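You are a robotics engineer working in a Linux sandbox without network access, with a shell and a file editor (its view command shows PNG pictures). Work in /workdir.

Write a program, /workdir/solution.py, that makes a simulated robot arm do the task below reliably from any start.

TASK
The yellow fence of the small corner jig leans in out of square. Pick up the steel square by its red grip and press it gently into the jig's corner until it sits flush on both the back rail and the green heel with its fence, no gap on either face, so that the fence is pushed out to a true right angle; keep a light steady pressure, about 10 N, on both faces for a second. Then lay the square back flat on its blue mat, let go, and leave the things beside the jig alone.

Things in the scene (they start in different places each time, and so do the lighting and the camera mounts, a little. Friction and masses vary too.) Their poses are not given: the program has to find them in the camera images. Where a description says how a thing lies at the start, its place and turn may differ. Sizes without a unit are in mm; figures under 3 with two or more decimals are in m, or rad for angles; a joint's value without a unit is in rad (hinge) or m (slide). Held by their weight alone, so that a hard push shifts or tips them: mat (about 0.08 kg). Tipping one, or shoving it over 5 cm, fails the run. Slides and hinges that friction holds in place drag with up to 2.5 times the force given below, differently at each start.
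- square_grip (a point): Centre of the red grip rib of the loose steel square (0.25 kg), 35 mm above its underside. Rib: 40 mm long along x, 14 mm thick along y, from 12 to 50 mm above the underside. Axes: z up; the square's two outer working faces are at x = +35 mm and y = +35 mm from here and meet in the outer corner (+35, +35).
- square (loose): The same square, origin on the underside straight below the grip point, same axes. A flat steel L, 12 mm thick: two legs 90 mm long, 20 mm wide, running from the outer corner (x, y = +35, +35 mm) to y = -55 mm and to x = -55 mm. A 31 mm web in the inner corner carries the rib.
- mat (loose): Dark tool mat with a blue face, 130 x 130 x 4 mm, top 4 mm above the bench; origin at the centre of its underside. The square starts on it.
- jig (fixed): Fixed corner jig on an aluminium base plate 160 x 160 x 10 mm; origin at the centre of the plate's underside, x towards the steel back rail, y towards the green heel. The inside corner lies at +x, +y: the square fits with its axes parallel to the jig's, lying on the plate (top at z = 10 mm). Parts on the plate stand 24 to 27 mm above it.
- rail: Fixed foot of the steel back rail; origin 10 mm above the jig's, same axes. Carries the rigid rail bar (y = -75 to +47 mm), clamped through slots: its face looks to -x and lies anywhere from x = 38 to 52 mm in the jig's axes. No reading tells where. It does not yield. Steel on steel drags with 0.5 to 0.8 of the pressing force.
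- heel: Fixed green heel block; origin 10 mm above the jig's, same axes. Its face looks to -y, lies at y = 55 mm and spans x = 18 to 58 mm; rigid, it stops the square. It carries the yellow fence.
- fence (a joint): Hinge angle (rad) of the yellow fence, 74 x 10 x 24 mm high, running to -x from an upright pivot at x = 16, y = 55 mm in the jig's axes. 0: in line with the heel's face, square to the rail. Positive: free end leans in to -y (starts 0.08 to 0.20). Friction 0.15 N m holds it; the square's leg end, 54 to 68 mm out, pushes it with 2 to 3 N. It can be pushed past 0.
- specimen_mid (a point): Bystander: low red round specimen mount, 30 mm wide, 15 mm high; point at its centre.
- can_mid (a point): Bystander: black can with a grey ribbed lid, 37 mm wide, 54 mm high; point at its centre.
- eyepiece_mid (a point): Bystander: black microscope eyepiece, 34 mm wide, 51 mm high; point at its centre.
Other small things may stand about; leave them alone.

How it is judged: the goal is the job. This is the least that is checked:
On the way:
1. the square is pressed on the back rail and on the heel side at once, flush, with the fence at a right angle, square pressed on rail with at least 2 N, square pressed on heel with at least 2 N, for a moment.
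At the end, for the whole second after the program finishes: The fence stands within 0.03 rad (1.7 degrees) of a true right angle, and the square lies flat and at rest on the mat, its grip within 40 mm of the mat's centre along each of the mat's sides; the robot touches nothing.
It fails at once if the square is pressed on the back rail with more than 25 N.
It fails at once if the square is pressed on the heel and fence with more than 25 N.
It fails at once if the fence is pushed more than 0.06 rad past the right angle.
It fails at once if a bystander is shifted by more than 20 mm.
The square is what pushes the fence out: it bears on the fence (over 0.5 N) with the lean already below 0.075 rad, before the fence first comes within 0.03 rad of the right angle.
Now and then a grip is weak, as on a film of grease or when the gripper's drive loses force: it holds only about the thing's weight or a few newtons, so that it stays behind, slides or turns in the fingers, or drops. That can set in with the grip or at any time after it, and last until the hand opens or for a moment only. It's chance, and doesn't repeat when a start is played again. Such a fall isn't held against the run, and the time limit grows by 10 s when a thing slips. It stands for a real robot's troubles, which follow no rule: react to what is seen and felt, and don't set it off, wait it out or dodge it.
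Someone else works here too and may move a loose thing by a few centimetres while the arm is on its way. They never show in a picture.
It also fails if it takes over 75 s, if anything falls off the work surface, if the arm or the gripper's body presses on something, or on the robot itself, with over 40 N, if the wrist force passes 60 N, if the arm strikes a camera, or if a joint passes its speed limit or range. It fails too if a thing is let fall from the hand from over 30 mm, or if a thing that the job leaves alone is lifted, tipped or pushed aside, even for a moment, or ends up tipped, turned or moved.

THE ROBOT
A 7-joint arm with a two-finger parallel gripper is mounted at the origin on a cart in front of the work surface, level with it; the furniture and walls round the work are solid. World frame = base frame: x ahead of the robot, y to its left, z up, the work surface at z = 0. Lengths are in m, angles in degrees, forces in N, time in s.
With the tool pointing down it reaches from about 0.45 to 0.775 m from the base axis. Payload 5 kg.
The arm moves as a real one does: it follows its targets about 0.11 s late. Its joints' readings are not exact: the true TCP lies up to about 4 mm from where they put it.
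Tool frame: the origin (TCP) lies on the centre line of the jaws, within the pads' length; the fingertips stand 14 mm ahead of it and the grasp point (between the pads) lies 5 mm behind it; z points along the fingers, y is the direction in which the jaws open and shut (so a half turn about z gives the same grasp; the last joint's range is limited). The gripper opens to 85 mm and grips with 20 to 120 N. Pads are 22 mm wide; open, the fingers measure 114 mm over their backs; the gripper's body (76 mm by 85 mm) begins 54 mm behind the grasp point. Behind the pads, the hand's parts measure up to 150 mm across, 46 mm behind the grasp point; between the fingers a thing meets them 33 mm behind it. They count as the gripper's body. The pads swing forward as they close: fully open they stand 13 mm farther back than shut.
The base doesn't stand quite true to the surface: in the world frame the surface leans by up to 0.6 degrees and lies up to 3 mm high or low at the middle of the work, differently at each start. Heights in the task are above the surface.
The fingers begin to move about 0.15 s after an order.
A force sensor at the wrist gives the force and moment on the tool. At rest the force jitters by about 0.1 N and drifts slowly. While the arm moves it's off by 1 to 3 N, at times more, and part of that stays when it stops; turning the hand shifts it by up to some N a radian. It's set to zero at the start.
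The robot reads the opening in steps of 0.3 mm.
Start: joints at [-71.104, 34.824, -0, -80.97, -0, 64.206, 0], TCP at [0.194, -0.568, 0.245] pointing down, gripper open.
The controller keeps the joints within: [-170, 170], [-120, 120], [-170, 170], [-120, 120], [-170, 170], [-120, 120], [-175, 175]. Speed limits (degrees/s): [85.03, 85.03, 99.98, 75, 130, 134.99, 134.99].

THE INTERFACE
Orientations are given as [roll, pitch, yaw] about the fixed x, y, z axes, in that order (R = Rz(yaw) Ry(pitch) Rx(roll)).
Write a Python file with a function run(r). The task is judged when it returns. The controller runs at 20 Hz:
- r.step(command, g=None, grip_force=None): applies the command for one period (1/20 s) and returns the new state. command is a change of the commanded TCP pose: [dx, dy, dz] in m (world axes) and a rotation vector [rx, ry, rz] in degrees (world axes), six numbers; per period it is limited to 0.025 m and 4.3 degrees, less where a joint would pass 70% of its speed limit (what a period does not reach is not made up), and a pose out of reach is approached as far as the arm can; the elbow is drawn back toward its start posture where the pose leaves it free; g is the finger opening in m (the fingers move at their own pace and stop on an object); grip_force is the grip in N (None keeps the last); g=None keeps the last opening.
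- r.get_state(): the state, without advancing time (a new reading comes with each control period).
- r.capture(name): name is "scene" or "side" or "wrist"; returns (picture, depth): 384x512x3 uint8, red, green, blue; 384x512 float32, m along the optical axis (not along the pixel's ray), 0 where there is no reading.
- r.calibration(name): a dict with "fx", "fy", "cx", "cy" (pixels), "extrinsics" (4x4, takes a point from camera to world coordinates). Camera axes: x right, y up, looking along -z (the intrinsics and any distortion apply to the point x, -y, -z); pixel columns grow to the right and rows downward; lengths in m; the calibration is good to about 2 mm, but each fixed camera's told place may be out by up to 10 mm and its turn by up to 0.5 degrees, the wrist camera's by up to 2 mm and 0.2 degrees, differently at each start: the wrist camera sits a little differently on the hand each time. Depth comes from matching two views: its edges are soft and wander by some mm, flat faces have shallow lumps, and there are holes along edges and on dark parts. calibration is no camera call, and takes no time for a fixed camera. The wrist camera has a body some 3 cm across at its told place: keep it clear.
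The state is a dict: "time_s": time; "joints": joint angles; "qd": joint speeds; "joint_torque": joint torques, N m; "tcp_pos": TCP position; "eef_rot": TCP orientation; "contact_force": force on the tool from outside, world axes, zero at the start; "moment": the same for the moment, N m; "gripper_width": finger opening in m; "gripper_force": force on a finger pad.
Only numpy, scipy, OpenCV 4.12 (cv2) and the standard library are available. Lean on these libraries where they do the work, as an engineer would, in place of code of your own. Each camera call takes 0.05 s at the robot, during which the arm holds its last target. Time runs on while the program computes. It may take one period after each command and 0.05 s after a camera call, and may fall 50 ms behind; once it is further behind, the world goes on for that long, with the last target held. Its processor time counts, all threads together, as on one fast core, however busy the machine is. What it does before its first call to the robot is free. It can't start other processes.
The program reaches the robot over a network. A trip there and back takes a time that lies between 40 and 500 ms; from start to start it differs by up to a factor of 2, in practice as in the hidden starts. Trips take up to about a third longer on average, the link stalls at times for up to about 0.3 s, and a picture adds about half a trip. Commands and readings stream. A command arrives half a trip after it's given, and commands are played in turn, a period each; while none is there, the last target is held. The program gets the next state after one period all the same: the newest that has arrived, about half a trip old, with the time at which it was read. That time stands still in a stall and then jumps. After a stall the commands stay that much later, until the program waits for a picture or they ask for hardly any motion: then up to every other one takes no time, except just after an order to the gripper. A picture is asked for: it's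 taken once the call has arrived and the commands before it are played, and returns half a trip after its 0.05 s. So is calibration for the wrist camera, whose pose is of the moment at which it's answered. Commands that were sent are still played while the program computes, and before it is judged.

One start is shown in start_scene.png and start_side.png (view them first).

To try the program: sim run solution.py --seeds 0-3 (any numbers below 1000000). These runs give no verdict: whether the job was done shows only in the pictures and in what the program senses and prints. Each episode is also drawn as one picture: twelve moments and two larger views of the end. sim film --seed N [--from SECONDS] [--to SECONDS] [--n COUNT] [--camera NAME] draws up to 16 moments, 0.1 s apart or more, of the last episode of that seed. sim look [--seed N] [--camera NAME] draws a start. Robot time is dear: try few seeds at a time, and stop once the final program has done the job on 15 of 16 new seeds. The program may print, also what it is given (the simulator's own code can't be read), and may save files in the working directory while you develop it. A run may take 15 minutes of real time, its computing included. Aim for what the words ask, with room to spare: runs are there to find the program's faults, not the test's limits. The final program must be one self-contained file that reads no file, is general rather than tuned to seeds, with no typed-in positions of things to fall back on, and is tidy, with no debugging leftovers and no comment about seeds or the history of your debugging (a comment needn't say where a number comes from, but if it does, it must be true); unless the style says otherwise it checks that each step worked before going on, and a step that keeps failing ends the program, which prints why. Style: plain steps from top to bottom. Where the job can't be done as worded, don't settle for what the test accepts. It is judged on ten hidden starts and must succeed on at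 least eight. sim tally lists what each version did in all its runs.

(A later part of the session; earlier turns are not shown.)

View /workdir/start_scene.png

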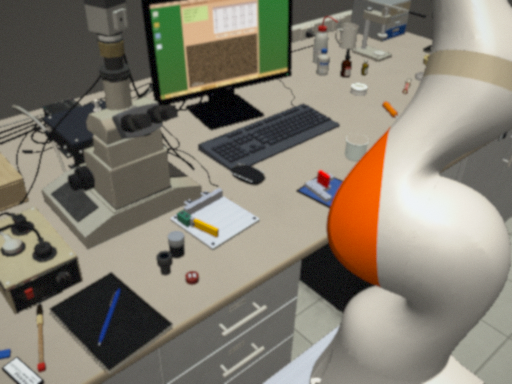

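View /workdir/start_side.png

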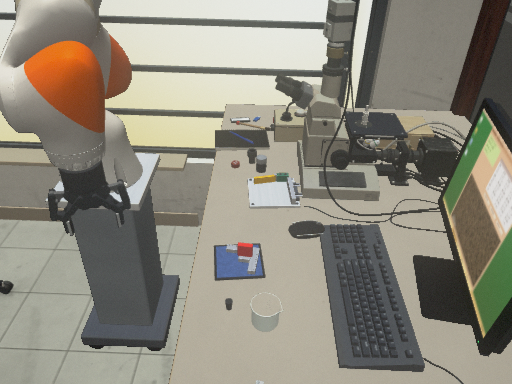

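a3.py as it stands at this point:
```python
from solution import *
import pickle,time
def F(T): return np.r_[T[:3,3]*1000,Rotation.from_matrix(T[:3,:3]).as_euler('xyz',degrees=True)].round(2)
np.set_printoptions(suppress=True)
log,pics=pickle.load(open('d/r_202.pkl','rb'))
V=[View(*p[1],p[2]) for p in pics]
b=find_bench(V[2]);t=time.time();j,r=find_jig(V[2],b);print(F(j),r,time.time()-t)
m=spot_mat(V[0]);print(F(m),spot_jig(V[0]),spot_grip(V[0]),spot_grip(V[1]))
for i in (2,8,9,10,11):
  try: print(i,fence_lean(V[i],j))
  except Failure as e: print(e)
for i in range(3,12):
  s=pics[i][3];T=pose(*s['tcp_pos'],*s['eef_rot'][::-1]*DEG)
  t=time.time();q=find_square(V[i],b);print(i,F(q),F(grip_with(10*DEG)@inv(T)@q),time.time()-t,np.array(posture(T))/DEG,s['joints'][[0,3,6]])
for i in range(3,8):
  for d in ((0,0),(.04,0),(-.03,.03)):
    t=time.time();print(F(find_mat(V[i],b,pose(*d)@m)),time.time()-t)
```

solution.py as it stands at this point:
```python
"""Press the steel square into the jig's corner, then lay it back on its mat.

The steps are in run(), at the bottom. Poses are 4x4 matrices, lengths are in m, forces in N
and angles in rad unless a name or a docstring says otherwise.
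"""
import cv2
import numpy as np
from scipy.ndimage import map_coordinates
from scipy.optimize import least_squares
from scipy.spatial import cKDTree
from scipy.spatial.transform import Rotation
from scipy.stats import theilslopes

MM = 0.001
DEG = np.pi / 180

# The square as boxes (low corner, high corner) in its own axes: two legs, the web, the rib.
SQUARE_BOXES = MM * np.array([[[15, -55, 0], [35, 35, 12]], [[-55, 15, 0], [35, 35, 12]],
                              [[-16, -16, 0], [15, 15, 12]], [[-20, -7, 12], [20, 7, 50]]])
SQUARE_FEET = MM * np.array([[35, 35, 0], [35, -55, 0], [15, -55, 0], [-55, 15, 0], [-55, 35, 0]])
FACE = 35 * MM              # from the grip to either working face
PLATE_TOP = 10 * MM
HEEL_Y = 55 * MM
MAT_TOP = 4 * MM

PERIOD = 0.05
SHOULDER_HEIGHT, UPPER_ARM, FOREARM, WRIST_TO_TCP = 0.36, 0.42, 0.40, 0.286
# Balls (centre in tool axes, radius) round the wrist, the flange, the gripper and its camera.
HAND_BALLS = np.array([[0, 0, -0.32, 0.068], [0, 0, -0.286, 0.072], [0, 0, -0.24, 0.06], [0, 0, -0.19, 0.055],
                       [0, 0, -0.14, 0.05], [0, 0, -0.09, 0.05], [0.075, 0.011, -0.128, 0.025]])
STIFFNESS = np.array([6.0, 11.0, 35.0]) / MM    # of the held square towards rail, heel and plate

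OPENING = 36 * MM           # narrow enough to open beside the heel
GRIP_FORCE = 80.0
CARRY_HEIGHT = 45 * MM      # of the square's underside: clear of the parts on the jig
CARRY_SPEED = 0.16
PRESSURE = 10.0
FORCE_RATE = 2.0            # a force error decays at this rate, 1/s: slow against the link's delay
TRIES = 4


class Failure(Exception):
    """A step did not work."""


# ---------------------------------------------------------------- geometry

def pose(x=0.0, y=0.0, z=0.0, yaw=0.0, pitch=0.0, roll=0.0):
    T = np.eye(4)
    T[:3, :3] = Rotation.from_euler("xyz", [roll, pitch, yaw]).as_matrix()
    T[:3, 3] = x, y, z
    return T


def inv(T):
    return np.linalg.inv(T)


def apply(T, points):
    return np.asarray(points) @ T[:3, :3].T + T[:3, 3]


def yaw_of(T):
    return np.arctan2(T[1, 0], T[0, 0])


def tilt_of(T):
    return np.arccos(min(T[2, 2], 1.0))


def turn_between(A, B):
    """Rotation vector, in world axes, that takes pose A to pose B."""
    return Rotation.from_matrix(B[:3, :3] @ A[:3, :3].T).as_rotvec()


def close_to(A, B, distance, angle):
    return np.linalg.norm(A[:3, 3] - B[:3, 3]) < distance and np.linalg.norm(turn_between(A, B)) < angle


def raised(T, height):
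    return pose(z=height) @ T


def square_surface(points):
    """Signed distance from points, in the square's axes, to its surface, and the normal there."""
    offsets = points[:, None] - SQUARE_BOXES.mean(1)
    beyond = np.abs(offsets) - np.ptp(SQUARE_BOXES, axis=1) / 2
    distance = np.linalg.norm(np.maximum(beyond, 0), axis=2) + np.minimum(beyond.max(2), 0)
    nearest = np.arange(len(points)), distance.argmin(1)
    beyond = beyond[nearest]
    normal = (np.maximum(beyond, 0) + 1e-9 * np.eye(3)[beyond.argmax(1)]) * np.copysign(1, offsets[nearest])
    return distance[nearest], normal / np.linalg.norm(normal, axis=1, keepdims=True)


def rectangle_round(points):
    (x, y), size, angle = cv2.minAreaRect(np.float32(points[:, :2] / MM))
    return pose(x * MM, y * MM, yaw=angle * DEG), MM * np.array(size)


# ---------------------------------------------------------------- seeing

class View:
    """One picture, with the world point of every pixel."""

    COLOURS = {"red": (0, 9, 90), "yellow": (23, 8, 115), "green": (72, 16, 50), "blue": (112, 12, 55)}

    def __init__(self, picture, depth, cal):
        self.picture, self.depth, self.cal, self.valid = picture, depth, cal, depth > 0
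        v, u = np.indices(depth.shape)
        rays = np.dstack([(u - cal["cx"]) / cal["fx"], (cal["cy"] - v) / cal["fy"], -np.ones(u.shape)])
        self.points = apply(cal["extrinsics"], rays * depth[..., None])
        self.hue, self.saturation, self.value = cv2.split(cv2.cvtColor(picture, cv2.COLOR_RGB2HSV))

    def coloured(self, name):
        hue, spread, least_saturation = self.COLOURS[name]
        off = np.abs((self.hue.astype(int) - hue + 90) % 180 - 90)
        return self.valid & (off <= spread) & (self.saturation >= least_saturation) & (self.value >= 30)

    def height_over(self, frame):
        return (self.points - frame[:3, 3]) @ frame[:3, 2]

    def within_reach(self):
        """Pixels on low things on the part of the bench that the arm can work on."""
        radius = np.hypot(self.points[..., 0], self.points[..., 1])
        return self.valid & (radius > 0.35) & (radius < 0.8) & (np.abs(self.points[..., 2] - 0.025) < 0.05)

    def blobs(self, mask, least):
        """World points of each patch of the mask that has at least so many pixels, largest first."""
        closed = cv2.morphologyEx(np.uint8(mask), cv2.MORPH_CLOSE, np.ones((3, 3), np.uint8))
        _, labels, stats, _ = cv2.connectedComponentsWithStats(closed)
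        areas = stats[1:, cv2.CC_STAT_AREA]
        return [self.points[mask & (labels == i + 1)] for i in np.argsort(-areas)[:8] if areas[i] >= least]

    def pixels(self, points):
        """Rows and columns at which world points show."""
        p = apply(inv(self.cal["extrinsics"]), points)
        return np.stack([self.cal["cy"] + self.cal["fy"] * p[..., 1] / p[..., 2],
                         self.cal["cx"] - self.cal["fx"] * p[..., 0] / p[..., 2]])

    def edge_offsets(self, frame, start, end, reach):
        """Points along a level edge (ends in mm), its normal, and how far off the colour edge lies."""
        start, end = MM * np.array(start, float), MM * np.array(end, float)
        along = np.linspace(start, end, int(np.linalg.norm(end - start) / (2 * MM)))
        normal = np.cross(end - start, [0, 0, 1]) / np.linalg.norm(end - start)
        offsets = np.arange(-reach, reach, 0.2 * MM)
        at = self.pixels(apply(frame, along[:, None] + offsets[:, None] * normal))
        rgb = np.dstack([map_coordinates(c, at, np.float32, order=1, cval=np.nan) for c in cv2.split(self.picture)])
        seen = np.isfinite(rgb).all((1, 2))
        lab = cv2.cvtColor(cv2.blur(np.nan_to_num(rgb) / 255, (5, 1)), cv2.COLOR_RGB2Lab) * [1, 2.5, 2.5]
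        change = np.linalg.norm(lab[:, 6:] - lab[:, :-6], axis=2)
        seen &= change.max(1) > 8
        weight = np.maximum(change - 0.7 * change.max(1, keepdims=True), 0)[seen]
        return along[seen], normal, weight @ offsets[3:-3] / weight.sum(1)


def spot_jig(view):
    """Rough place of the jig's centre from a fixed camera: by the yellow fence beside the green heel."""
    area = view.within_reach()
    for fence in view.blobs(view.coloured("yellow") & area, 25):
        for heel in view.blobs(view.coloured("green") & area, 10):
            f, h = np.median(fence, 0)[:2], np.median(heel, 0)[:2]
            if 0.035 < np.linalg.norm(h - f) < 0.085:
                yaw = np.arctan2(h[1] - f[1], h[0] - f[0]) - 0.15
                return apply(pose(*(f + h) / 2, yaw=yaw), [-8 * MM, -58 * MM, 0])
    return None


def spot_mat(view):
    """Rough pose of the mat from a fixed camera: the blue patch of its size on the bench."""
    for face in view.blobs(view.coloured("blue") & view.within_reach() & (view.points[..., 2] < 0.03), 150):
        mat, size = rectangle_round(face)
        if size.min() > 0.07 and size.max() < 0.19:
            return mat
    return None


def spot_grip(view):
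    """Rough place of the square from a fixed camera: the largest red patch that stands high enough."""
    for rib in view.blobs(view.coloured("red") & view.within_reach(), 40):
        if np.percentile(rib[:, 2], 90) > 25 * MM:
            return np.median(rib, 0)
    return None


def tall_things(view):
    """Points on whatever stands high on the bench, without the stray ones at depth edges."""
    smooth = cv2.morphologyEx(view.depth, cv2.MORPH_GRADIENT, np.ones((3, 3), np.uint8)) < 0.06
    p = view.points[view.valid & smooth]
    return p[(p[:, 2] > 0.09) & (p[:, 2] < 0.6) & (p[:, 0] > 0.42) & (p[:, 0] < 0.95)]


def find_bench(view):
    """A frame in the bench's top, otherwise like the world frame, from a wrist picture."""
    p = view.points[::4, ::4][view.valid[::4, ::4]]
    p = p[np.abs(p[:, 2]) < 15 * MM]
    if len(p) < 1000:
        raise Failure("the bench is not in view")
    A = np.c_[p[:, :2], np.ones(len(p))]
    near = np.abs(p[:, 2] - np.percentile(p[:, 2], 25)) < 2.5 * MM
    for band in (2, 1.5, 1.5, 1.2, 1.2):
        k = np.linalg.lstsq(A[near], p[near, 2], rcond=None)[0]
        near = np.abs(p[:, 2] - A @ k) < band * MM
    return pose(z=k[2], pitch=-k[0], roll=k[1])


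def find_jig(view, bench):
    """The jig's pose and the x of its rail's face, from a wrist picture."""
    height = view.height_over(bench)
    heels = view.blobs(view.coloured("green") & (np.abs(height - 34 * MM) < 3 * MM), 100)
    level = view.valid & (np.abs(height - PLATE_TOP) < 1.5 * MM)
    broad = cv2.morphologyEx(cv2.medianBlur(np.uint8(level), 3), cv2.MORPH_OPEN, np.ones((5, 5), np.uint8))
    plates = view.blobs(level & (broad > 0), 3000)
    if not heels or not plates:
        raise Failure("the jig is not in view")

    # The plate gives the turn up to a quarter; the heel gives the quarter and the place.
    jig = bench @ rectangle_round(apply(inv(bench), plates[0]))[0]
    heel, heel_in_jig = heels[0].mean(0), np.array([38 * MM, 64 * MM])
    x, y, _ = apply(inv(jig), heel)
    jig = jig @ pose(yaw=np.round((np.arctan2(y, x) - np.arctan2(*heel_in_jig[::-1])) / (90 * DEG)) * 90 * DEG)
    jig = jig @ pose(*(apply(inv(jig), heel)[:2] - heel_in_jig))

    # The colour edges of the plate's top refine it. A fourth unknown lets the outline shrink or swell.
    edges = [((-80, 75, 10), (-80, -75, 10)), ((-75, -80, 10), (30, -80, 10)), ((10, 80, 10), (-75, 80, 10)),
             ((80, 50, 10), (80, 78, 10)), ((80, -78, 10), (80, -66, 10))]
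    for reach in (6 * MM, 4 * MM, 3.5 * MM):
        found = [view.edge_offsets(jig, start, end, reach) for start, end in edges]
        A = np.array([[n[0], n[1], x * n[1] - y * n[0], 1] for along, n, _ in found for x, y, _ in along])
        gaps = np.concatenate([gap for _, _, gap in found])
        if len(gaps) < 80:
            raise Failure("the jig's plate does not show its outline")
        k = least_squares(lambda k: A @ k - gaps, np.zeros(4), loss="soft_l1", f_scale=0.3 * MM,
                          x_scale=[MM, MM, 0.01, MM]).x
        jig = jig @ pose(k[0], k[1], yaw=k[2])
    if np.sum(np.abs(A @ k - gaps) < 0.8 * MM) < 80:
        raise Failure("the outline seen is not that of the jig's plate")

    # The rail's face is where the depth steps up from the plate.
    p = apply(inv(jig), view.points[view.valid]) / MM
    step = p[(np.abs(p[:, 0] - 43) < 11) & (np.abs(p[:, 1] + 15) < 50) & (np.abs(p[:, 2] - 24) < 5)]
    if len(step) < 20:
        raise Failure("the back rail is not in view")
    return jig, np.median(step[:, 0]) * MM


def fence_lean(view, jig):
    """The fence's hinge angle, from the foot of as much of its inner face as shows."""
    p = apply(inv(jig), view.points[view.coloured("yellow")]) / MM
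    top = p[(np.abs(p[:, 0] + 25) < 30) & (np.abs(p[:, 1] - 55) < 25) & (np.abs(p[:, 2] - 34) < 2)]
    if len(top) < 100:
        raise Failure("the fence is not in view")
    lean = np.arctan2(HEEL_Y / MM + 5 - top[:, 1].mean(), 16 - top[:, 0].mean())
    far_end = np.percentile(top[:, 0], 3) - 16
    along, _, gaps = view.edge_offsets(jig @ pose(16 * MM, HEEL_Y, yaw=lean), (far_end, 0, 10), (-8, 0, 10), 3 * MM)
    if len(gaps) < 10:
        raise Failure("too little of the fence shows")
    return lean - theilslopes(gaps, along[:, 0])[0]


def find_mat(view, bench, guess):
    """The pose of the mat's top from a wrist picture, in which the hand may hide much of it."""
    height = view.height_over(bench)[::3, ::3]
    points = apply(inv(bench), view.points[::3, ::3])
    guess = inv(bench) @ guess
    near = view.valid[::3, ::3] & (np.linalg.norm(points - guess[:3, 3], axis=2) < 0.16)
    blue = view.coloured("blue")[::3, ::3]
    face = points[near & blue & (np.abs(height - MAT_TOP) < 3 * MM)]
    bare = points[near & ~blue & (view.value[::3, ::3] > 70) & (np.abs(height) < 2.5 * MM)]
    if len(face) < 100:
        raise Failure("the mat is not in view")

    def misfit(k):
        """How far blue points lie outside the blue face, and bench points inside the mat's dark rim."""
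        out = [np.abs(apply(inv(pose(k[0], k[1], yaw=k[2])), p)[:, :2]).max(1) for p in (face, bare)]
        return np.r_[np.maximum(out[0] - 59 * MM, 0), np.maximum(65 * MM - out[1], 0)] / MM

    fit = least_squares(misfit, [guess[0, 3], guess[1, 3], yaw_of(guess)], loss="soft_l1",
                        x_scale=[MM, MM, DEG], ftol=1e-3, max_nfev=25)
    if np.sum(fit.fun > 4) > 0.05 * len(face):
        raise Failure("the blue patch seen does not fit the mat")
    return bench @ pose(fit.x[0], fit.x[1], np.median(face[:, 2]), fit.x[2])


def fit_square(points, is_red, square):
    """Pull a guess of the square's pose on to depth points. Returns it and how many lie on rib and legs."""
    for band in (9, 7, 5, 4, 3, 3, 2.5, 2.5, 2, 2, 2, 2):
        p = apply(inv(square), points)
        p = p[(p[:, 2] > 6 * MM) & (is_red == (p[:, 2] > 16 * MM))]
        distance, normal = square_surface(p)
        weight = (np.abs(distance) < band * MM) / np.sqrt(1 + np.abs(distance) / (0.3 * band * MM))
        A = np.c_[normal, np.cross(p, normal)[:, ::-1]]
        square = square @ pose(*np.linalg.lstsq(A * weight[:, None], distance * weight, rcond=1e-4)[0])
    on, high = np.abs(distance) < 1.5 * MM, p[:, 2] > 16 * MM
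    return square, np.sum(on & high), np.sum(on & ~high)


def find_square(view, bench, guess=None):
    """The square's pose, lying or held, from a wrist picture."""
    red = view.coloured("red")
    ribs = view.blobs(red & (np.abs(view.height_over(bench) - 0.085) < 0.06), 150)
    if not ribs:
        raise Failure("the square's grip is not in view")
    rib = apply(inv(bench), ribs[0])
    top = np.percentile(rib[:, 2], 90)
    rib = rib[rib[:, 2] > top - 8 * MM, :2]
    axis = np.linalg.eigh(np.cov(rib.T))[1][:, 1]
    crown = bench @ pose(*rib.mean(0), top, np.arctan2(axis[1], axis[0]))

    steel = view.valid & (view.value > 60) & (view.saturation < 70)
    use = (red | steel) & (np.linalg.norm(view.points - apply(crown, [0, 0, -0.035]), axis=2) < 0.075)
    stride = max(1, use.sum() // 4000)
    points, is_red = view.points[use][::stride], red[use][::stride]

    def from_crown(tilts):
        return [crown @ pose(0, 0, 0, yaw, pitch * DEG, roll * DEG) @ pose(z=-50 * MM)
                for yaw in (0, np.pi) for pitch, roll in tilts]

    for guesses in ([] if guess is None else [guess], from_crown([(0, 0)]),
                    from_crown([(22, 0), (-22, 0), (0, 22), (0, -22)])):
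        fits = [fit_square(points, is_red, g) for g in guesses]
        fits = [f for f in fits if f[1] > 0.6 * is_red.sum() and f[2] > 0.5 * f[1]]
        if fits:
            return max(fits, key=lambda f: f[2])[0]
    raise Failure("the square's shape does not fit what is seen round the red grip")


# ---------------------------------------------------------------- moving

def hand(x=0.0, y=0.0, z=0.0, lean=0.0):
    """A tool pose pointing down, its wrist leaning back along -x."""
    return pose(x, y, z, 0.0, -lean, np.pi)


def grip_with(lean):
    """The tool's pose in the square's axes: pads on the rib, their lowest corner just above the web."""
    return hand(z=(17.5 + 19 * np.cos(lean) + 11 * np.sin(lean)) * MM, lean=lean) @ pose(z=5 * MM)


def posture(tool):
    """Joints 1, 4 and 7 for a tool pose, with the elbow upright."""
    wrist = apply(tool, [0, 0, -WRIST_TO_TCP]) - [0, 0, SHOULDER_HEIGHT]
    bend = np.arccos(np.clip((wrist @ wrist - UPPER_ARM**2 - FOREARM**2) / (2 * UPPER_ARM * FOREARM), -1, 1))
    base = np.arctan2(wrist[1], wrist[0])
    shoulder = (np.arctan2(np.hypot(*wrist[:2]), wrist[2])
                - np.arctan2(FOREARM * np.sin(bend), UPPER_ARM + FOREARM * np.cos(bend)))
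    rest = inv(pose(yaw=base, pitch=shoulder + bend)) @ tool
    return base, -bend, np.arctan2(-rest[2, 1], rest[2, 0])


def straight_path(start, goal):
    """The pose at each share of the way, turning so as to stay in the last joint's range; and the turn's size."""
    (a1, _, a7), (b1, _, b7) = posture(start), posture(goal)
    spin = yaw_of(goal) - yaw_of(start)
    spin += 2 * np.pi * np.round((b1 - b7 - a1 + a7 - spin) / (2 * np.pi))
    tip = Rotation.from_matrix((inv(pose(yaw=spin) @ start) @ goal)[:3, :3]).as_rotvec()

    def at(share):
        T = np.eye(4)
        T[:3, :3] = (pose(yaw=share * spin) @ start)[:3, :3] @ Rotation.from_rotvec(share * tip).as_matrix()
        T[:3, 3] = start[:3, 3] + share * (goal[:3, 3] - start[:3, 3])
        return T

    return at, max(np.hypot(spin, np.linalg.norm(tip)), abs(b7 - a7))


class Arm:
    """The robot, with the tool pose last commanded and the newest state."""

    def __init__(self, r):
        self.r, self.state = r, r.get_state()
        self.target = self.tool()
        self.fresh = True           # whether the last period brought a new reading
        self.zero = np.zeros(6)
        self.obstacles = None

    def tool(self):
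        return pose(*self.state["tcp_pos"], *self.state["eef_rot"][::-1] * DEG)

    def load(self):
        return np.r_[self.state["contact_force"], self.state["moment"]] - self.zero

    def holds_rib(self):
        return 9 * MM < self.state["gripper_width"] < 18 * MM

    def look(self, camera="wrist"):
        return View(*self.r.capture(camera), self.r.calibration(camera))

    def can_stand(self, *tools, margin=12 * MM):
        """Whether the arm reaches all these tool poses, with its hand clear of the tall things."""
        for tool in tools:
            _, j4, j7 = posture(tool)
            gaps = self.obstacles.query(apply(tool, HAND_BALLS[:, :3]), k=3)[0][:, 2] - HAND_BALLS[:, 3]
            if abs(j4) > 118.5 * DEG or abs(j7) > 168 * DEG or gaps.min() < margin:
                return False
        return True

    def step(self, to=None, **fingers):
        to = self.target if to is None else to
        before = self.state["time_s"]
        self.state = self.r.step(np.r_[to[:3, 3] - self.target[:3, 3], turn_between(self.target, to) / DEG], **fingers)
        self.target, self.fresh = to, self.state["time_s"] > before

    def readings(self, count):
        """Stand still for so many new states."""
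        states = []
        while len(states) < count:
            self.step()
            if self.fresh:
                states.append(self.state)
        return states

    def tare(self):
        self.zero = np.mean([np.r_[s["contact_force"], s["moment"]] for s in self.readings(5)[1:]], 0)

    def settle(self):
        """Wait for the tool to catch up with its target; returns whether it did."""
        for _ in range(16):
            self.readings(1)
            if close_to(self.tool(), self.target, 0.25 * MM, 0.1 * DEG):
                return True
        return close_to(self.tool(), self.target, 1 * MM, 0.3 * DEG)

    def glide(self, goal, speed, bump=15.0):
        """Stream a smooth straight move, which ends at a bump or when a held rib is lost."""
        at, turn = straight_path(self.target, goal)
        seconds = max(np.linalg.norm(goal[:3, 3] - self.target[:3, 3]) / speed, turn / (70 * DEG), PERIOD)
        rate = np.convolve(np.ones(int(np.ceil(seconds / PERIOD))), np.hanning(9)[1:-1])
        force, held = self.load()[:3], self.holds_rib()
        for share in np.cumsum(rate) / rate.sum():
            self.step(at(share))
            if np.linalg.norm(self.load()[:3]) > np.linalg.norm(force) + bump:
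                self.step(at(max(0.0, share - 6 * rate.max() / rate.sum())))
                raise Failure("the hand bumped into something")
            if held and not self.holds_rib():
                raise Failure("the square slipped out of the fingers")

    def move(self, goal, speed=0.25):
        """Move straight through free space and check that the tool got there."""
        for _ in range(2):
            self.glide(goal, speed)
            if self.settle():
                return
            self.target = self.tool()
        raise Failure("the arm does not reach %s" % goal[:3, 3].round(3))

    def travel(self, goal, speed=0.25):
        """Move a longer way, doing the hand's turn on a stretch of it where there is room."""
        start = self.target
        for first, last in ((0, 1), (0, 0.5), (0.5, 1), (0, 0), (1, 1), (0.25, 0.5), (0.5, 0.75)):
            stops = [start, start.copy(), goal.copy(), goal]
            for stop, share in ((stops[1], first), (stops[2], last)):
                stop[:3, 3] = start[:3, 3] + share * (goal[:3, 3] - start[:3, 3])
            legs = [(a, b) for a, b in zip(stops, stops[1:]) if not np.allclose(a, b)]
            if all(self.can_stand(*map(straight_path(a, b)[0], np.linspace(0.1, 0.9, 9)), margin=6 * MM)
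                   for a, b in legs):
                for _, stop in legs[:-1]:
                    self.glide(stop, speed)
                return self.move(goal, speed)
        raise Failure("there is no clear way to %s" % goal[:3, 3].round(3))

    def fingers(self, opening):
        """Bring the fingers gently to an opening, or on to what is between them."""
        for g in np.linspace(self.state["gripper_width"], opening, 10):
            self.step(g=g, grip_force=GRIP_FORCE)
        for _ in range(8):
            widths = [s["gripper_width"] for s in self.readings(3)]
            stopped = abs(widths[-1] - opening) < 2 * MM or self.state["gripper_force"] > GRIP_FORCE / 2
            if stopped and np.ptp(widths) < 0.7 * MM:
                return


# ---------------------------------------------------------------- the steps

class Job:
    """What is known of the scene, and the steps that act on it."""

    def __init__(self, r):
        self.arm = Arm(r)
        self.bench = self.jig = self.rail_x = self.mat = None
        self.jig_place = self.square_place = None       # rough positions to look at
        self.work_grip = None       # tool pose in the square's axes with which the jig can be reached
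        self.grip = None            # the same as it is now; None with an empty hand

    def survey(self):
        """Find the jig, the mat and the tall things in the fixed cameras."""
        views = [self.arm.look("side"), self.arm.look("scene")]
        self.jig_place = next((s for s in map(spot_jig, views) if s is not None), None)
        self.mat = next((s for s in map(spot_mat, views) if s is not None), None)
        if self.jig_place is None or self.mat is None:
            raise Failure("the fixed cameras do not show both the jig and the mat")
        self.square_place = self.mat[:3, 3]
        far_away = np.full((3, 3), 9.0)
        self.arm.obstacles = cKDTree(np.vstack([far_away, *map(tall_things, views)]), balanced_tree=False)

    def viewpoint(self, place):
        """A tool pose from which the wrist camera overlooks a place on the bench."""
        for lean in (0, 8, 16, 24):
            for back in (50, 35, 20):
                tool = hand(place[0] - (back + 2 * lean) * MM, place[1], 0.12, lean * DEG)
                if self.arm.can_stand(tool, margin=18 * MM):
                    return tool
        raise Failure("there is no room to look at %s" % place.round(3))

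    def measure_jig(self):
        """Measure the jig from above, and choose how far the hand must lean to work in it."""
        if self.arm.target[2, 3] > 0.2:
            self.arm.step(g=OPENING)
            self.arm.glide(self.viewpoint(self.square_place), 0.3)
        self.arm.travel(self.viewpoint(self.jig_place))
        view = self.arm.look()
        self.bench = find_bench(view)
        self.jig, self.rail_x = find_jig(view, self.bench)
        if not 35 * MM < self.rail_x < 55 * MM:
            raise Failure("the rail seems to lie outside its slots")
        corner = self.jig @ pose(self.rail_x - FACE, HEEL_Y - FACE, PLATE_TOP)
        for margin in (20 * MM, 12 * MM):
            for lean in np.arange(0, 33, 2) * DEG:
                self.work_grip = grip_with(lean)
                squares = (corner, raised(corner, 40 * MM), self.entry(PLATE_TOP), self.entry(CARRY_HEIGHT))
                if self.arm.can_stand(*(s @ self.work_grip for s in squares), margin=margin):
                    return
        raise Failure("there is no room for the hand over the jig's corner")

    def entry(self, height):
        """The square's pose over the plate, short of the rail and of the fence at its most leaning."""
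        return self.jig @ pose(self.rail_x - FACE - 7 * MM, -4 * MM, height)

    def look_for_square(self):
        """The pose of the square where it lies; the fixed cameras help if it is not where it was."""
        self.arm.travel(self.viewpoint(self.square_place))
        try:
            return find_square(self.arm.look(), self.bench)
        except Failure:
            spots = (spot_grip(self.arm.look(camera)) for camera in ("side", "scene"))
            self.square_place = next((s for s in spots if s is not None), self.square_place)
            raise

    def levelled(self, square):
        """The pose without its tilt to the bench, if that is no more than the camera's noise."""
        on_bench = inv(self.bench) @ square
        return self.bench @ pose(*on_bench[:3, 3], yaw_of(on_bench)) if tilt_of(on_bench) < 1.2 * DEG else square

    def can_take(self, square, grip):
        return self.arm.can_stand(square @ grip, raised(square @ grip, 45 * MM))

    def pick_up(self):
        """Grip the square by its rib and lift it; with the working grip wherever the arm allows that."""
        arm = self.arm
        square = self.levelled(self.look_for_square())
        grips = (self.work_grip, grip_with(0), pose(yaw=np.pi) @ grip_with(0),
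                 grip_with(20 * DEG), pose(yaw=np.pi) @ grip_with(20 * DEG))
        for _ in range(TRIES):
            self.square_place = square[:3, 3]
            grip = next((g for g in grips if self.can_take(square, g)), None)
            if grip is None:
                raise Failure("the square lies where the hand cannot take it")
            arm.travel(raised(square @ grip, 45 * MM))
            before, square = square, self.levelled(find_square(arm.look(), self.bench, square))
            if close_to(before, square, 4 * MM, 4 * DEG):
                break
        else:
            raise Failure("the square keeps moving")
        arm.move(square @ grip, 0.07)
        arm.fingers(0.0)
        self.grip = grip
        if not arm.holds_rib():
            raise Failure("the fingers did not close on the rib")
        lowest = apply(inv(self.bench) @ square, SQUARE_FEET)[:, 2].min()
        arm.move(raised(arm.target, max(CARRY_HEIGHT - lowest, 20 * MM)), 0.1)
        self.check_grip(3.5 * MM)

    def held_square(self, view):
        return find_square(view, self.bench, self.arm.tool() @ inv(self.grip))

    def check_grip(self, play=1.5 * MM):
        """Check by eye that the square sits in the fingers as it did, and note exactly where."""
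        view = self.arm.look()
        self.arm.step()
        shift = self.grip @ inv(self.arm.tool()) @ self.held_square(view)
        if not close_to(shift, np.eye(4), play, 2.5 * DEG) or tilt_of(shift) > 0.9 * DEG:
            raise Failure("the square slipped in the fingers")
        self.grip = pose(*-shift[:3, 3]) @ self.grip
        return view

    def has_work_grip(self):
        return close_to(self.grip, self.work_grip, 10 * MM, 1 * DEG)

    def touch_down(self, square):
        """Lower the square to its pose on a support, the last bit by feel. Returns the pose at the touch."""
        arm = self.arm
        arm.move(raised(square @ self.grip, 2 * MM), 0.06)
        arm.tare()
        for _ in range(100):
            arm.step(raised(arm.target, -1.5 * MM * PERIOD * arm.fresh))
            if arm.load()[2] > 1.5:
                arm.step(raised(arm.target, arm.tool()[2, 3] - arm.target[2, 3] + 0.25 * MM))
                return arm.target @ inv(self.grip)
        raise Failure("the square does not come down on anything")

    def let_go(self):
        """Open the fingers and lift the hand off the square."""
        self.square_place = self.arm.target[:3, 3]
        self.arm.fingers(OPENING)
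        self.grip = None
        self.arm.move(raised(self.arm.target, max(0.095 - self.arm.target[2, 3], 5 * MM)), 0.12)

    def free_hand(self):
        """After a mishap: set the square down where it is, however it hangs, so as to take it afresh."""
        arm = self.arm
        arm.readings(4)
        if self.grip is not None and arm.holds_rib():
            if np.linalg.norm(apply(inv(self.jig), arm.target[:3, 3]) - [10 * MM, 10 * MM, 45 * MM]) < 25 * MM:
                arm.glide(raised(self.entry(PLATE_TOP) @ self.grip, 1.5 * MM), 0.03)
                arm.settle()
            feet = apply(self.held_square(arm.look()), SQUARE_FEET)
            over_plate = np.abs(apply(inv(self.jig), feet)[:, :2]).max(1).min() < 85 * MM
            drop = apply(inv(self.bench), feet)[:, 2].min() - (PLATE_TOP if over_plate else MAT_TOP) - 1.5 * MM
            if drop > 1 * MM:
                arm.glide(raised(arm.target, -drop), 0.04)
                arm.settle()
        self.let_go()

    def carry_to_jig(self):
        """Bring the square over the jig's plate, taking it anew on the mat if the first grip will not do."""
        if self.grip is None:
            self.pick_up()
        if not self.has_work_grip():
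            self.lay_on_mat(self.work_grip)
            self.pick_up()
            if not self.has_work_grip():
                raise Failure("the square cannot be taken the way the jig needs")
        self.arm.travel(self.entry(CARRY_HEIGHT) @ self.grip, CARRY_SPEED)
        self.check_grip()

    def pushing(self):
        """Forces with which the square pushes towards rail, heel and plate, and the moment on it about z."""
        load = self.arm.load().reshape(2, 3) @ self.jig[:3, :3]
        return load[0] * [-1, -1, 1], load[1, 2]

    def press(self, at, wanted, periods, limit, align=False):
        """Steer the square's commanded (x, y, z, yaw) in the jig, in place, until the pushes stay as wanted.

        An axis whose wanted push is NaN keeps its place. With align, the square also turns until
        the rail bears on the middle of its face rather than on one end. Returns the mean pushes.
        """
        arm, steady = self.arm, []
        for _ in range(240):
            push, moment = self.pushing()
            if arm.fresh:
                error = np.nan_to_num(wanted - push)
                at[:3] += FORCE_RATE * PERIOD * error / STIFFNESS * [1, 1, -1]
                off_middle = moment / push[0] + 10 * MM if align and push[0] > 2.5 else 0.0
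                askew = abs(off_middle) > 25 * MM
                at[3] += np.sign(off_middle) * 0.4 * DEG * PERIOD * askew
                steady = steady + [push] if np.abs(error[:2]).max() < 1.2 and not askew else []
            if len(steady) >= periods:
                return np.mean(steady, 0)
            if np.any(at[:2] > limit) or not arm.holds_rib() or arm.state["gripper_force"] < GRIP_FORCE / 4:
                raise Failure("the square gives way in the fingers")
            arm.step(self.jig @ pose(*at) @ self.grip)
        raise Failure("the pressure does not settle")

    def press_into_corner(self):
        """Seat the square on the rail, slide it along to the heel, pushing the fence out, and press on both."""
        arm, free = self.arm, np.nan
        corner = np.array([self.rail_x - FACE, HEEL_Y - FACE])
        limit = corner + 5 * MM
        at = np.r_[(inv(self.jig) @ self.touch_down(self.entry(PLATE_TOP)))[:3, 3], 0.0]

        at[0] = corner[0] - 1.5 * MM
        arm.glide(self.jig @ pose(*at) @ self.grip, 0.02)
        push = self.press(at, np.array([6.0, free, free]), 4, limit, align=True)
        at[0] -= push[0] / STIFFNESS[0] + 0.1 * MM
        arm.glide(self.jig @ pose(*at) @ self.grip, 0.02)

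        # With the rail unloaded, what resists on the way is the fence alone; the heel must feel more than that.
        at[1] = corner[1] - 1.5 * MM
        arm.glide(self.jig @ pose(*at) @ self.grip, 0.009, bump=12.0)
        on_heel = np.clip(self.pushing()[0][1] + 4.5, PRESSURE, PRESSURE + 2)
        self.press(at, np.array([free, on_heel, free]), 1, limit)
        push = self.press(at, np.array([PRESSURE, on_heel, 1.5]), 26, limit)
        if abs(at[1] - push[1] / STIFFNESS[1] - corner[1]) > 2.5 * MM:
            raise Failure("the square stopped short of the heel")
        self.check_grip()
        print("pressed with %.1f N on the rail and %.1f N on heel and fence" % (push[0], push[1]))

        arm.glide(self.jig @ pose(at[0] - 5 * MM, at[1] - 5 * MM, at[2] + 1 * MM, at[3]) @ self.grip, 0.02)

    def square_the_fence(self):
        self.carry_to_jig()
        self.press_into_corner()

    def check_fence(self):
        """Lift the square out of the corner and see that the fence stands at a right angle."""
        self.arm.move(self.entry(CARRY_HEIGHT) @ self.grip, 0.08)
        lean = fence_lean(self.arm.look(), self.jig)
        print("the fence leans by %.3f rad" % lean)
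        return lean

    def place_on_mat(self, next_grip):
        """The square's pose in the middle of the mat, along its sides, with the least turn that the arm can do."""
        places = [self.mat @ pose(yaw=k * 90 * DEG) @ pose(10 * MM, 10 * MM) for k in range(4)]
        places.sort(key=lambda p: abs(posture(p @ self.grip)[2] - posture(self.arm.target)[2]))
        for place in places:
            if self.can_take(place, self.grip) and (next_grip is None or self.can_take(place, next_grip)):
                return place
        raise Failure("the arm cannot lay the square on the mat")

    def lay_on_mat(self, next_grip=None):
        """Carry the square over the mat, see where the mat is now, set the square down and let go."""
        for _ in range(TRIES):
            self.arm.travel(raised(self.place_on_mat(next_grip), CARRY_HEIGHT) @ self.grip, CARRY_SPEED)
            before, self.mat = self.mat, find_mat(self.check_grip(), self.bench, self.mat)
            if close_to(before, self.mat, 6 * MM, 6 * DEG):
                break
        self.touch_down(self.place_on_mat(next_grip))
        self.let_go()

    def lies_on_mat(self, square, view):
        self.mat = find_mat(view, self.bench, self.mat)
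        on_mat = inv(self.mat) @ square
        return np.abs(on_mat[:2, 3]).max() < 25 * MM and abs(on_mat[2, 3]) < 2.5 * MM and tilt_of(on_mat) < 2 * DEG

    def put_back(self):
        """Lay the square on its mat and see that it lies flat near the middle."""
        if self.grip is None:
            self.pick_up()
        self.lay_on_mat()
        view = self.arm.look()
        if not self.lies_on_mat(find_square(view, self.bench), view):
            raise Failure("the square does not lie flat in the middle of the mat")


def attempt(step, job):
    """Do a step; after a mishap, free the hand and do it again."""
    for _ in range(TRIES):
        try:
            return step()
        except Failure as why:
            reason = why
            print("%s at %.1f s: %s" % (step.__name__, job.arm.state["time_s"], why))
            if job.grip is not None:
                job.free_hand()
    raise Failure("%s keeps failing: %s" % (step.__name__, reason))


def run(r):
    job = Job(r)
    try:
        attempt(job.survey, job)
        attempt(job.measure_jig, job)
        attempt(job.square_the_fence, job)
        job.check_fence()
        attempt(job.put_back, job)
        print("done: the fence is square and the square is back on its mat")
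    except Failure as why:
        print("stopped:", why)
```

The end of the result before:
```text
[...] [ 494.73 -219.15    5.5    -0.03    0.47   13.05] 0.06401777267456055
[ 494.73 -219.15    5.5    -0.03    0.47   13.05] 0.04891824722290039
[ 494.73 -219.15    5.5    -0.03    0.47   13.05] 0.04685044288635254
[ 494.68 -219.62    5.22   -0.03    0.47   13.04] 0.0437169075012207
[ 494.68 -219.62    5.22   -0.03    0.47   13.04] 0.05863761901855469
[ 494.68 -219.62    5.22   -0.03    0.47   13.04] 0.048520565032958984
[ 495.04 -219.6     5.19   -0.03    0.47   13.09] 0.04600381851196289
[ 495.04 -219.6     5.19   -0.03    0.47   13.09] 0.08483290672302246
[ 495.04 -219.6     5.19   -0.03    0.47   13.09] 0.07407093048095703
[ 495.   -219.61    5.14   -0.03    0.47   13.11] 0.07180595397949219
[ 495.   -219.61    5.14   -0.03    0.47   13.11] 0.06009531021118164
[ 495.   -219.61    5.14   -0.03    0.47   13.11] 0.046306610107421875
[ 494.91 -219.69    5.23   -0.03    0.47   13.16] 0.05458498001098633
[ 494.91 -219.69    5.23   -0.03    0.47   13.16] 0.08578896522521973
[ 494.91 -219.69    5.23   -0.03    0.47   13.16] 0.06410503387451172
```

```bash
cd /workdir; python3 - <<'E'
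s=open('solution.py').read()
def rep(a,b):
    global s
    assert s.count(a)==1,a
    s=s.replace(a,b)
rep('from scipy.stats import theilslopes\n','')
rep('''from the foot of as much of its inner face as shows."""''','''from where the foot of its face lies against that of the heel."""''')
a=s.index('    along, _, gaps = view.edge_offsets(jig @ pose(16'); b=s.index('def find_mat')
s=s[:a]+'''    hinge = jig @ pose(16 * MM, HEEL_Y)
    along, _, gaps = view.edge_offsets(hinge @ pose(yaw=lean), (far_end + 2, 0, 10), (far_end + 22, 0, 10), 2.5 * MM)
    _, _, heel_gaps = view.edge_offsets(hinge, (4, 0, 10), (22, 0, 10), 2.5 * MM)
    if len(gaps) < 5 or len(heel_gaps) < 5:
        raise Failure("too little of the fence shows")
    return lean - np.median((gaps - np.median(heel_gaps)) / along[:, 0])


'''+s[b:]
rep('''        self.grip = None            # the same as it is now; None with an empty hand
''','''        self.grip = None            # the same as it is now; None with an empty hand
        self.pressed = False
''')
rep('''        self.square_place = self.arm.target[:3, 3]
        self.arm.fingers(OPENING)
''','''        if self.grip is not None:
            self.square_place = self.arm.target[:3, 3]
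        self.arm.fingers(OPENING)
''')
a=s.index('    def free_hand'); b=s.index('    def carry_to_jig')
s=s[:a]+'''    def lower_as_held(self):
        """Bring a square that may hang askew out of the corner and down to just above what is under it."""
        arm = self.arm
        if np.linalg.norm(apply(inv(self.jig), arm.target[:3, 3]) - [10 * MM, 10 * MM, 45 * MM]) < 25 * MM:
            arm.glide(self.entry(PLATE_TOP + 1.5 * MM) @ self.grip, 0.03)
            arm.settle()
        feet = apply(self.held_square(arm.look()), SQUARE_FEET)
        over_plate = np.abs(apply(inv(self.jig), feet)[:, :2]).max(1).min() < 85 * MM
        drop = apply(inv(self.bench), feet)[:, 2].min() - (PLATE_TOP if over_plate else MAT_TOP) - 1.5 * MM
        if drop > 1 * MM:
            arm.glide(raised(arm.target, -drop), 0.04)
            arm.settle()

    def free_hand(self):
        """After a mishap: set the square down if it is still held, so as to take it afresh."""
        self.arm.readings(4)
        for _ in range(2):
            try:
                if self.grip is not None and self.arm.holds_rib():
                    self.lower_as_held()
                return self.let_go()
            except Failure as why:
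                print("free_hand:", why)
        raise Failure("the hand cannot be freed safely")

'''+s[b:]
rep('''        print("pressed with''','''        self.pressed = True
        print("pressed with''')
a=s.index('    def square_the_fence'); b=s.index('    def place_on_mat')
s=s[:a]+'''    def check_fence(self):
        """Draw back from the corner and see that the fence stands at a right angle."""
        if self.grip is None:
            self.arm.travel(self.viewpoint(self.jig_place))
        else:
            self.arm.move(self.entry(CARRY_HEIGHT) @ self.grip, 0.08)
        lean = fence_lean(self.arm.look(), self.jig)
        print("the fence leans by %.3f rad" % lean)
        if abs(lean) > 0.022:
            self.pressed = lean < 0     # pressing again only helps a fence that still leans in
            raise Failure("the fence is not at a right angle")

    def square_the_fence(self):
        if not self.pressed:
            self.carry_to_jig()
            self.press_into_corner()
        self.check_fence()

'''+s[b:]
rep('''            if job.grip is not None:
                job.free_hand()''','''            job.free_hand()''')
rep('''        job.check_fence()
''','')
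open('solution.py','w').write(s)
E
cat >> dbg.py <<'E'
def _wrap(cls,name,after):
    f=getattr(cls,name)
    def g(self,*a,**k):
        o=f(self,*a,**k); after(self,o,a); return o
    g.__name__=name; setattr(cls,name,g)
_t=lambda j:'%5.1f'%j.arm.state['time_s']
_wrap(Job,'measure_jig',lambda j,o,a:print(_t(j),'jig',F(j.jig),'rail %.1f'%(j.rail_x*1e3),'lean',F(j.work_grip)[4]))
_wrap(Job,'pick_up',lambda j,o,a:print(_t(j),'picked',F(j.arm.target@inv(j.grip))[[0,1,5]],'inhand',F(j.work_grip@inv(j.grip)),j.arm.state['joints'].round(0)))
_wrap(Job,'touch_down',lambda j,o,a:print(_t(j),'touch dz %.2f'%((o-a[0])[2,3]*1e3)))
_wrap(Job,'press',lambda j,o,a:print(_t(j),'press',o.round(1),'contact err',((a[0][:2]-o[:2]/STIFFNESS[:2]-[j.rail_x-FACE,.02])*1e3).round(2),'z %.2f yaw %.2f'%(a[0][2]*1e3,a[0][3]/DEG),'Mz %.3f'%j.pushing()[1]))
_lom=Job.lies_on_mat
def _l(j,sq,v):
    o=_lom(j,sq,v); print(_t(j),'on mat',F(inv(j.mat)@sq)); return o
Job.lies_on_mat=_l
_cg=Job.held_square
def _h(j,v):
    o=_cg(j,v); print(_t(j),'   held',F(j.grip@inv(j.arm.tool())@o), *(['in jig',F(inv(j.jig)@o)] if abs((inv(j.jig)@o)[2,3]-.01)<.003 else [])); return o
Job.held_square=_h
E
OMP_NUM_THREADS=1 python3 a3.py | sed -n 3,7p; cat solution.py dbg.py > t.py; sim run t.py --seeds 1-2
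```

```text
2 0.1745895277256231
8 0.1647050524986149
9 0.1635309331159265
too little of the fence shows
11 0.005979512178282506
seed 1: ran (39.33 s, 0.31 s of it while the program computed)
  peaks (forces smoothed over 0.04 s; joint_speed as a share of its limit): {'wrist_N': 21.19, 'joint_speed': 0.42}
  printed:
      3.5 jig [538.08 -29.28   0.63  -0.11   0.45   1.36] rail 42.4 lean -12.0
      9.7    held [ 0.02  1.26 -0.24  0.02 -0.03  0.2 ]
      9.7 picked [ 498.75 -208.25    9.38] inhand [ 0.02  1.26 -0.24  0.    0.    0.  ] [ -33.   39.    9. -106.    2.   26.  -38.]
     11.7    held [-0.12 -0.21 -0.01  0.04  0.02  0.02]
     14.6 touch dz 0.12
     17.4 press [ 5.8 -0.1  4.2] contact err [ -0.23 -23.99] z 10.12 yaw 0.00 Mz -0.016
     23.1 press [1.1 8.8 1. ] contact err [-0.52 -0.11] z 10.12 yaw 0.00 Mz -0.254
     27.4 press [10.  10.   2.3] contact err [-0.1  -0.22] z 10.65 yaw 0.00 Mz -0.391
     27.7    held [ 0.23 -0.33 -0.03 -0.05 -0.17 -0.22] in jig [ 8.09 19.61 10.18 -0.08 -0.02 -0.27]
    pressed with 10.0 N on the rail and 10.0 N on heel and fence
    the fence leans by -0.007 rad
     31.6    held [-0.06  0.58  0.06  0.05 -0.06  0.06]
     32.5    held [-0.06 -0.28 -0.05  0.06 -0.    0.24]
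     35.7 touch dz -0.09
     37.6 on mat [ 9.91 10.44 -0.33 -0.06  0.2  -0.15]
    done: the fence is square and the square is back on its mat
    log d/r_202.pkl
seed 2: ran (41.93 s, 0.29 s of it while the program computed)
  peaks (forces smoothed over 0.04 s; joint_speed as a share of its limit): {'wrist_N': 19.01, 'joint_speed': 0.45}
  printed:
      3.4 jig [ 563.43 -108.83    0.35    0.18   -0.12  -12.12] rail 43.8 lean 0.0
     10.9    held [ 0.3  -0.38 -0.14 -0.03 -0.2  -0.11]
     10.9 picked [ 486.96 -268.38   70.19] inhand [ 0.3  -0.38 -0.14  0.    0.    0.  ] [-33.  44.   5. -95.  -5.  41. -95.]
     13.3    held [ 0.03 -0.03 -0.04 -0.03 -0.22  0.05]
     16.1 touch dz 0.31
     18.9 press [6.  1.2 2.5] contact err [ -0.28 -24.11] z 10.31 yaw 0.26 Mz 0.031
     26.2 press [1.5 9.4 1.8] contact err [-0.62  0.78] z 10.31 yaw 0.26 Mz 0.242
     29.2 press [ 9.9 10.4  3. ] contact err [-0.23  0.75] z 10.71 yaw 0.26 Mz 0.052
     29.5    held [-0.08 -0.71  0.08 -0.08 -0.11 -0.17] in jig [ 8.98 20.05 10.43 -0.14  0.04  0.05]
    pressed with 9.9 N on the rail and 10.4 N on heel and fence
    the fence leans by 0.007 rad
     33.7    held [ 0.02  0.67 -0.01 -0.08 -0.05  0.33]
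     34.7    held [-0.01  0.08 -0.02  0.01 -0.13 -0.04]
     38.2 touch dz -0.10
     40.2 on mat [  9.92  -9.38  -0.32   0.04  -0.04 -90.33]
    done: the fence is square and the square is back on its mat
    log d/r_79683.pkl
seed 1 drawn, picture: /workdir/pics/film_6_1.png
seed 2 drawn, picture: /workdir/pics/film_6_2.png
2 run
```

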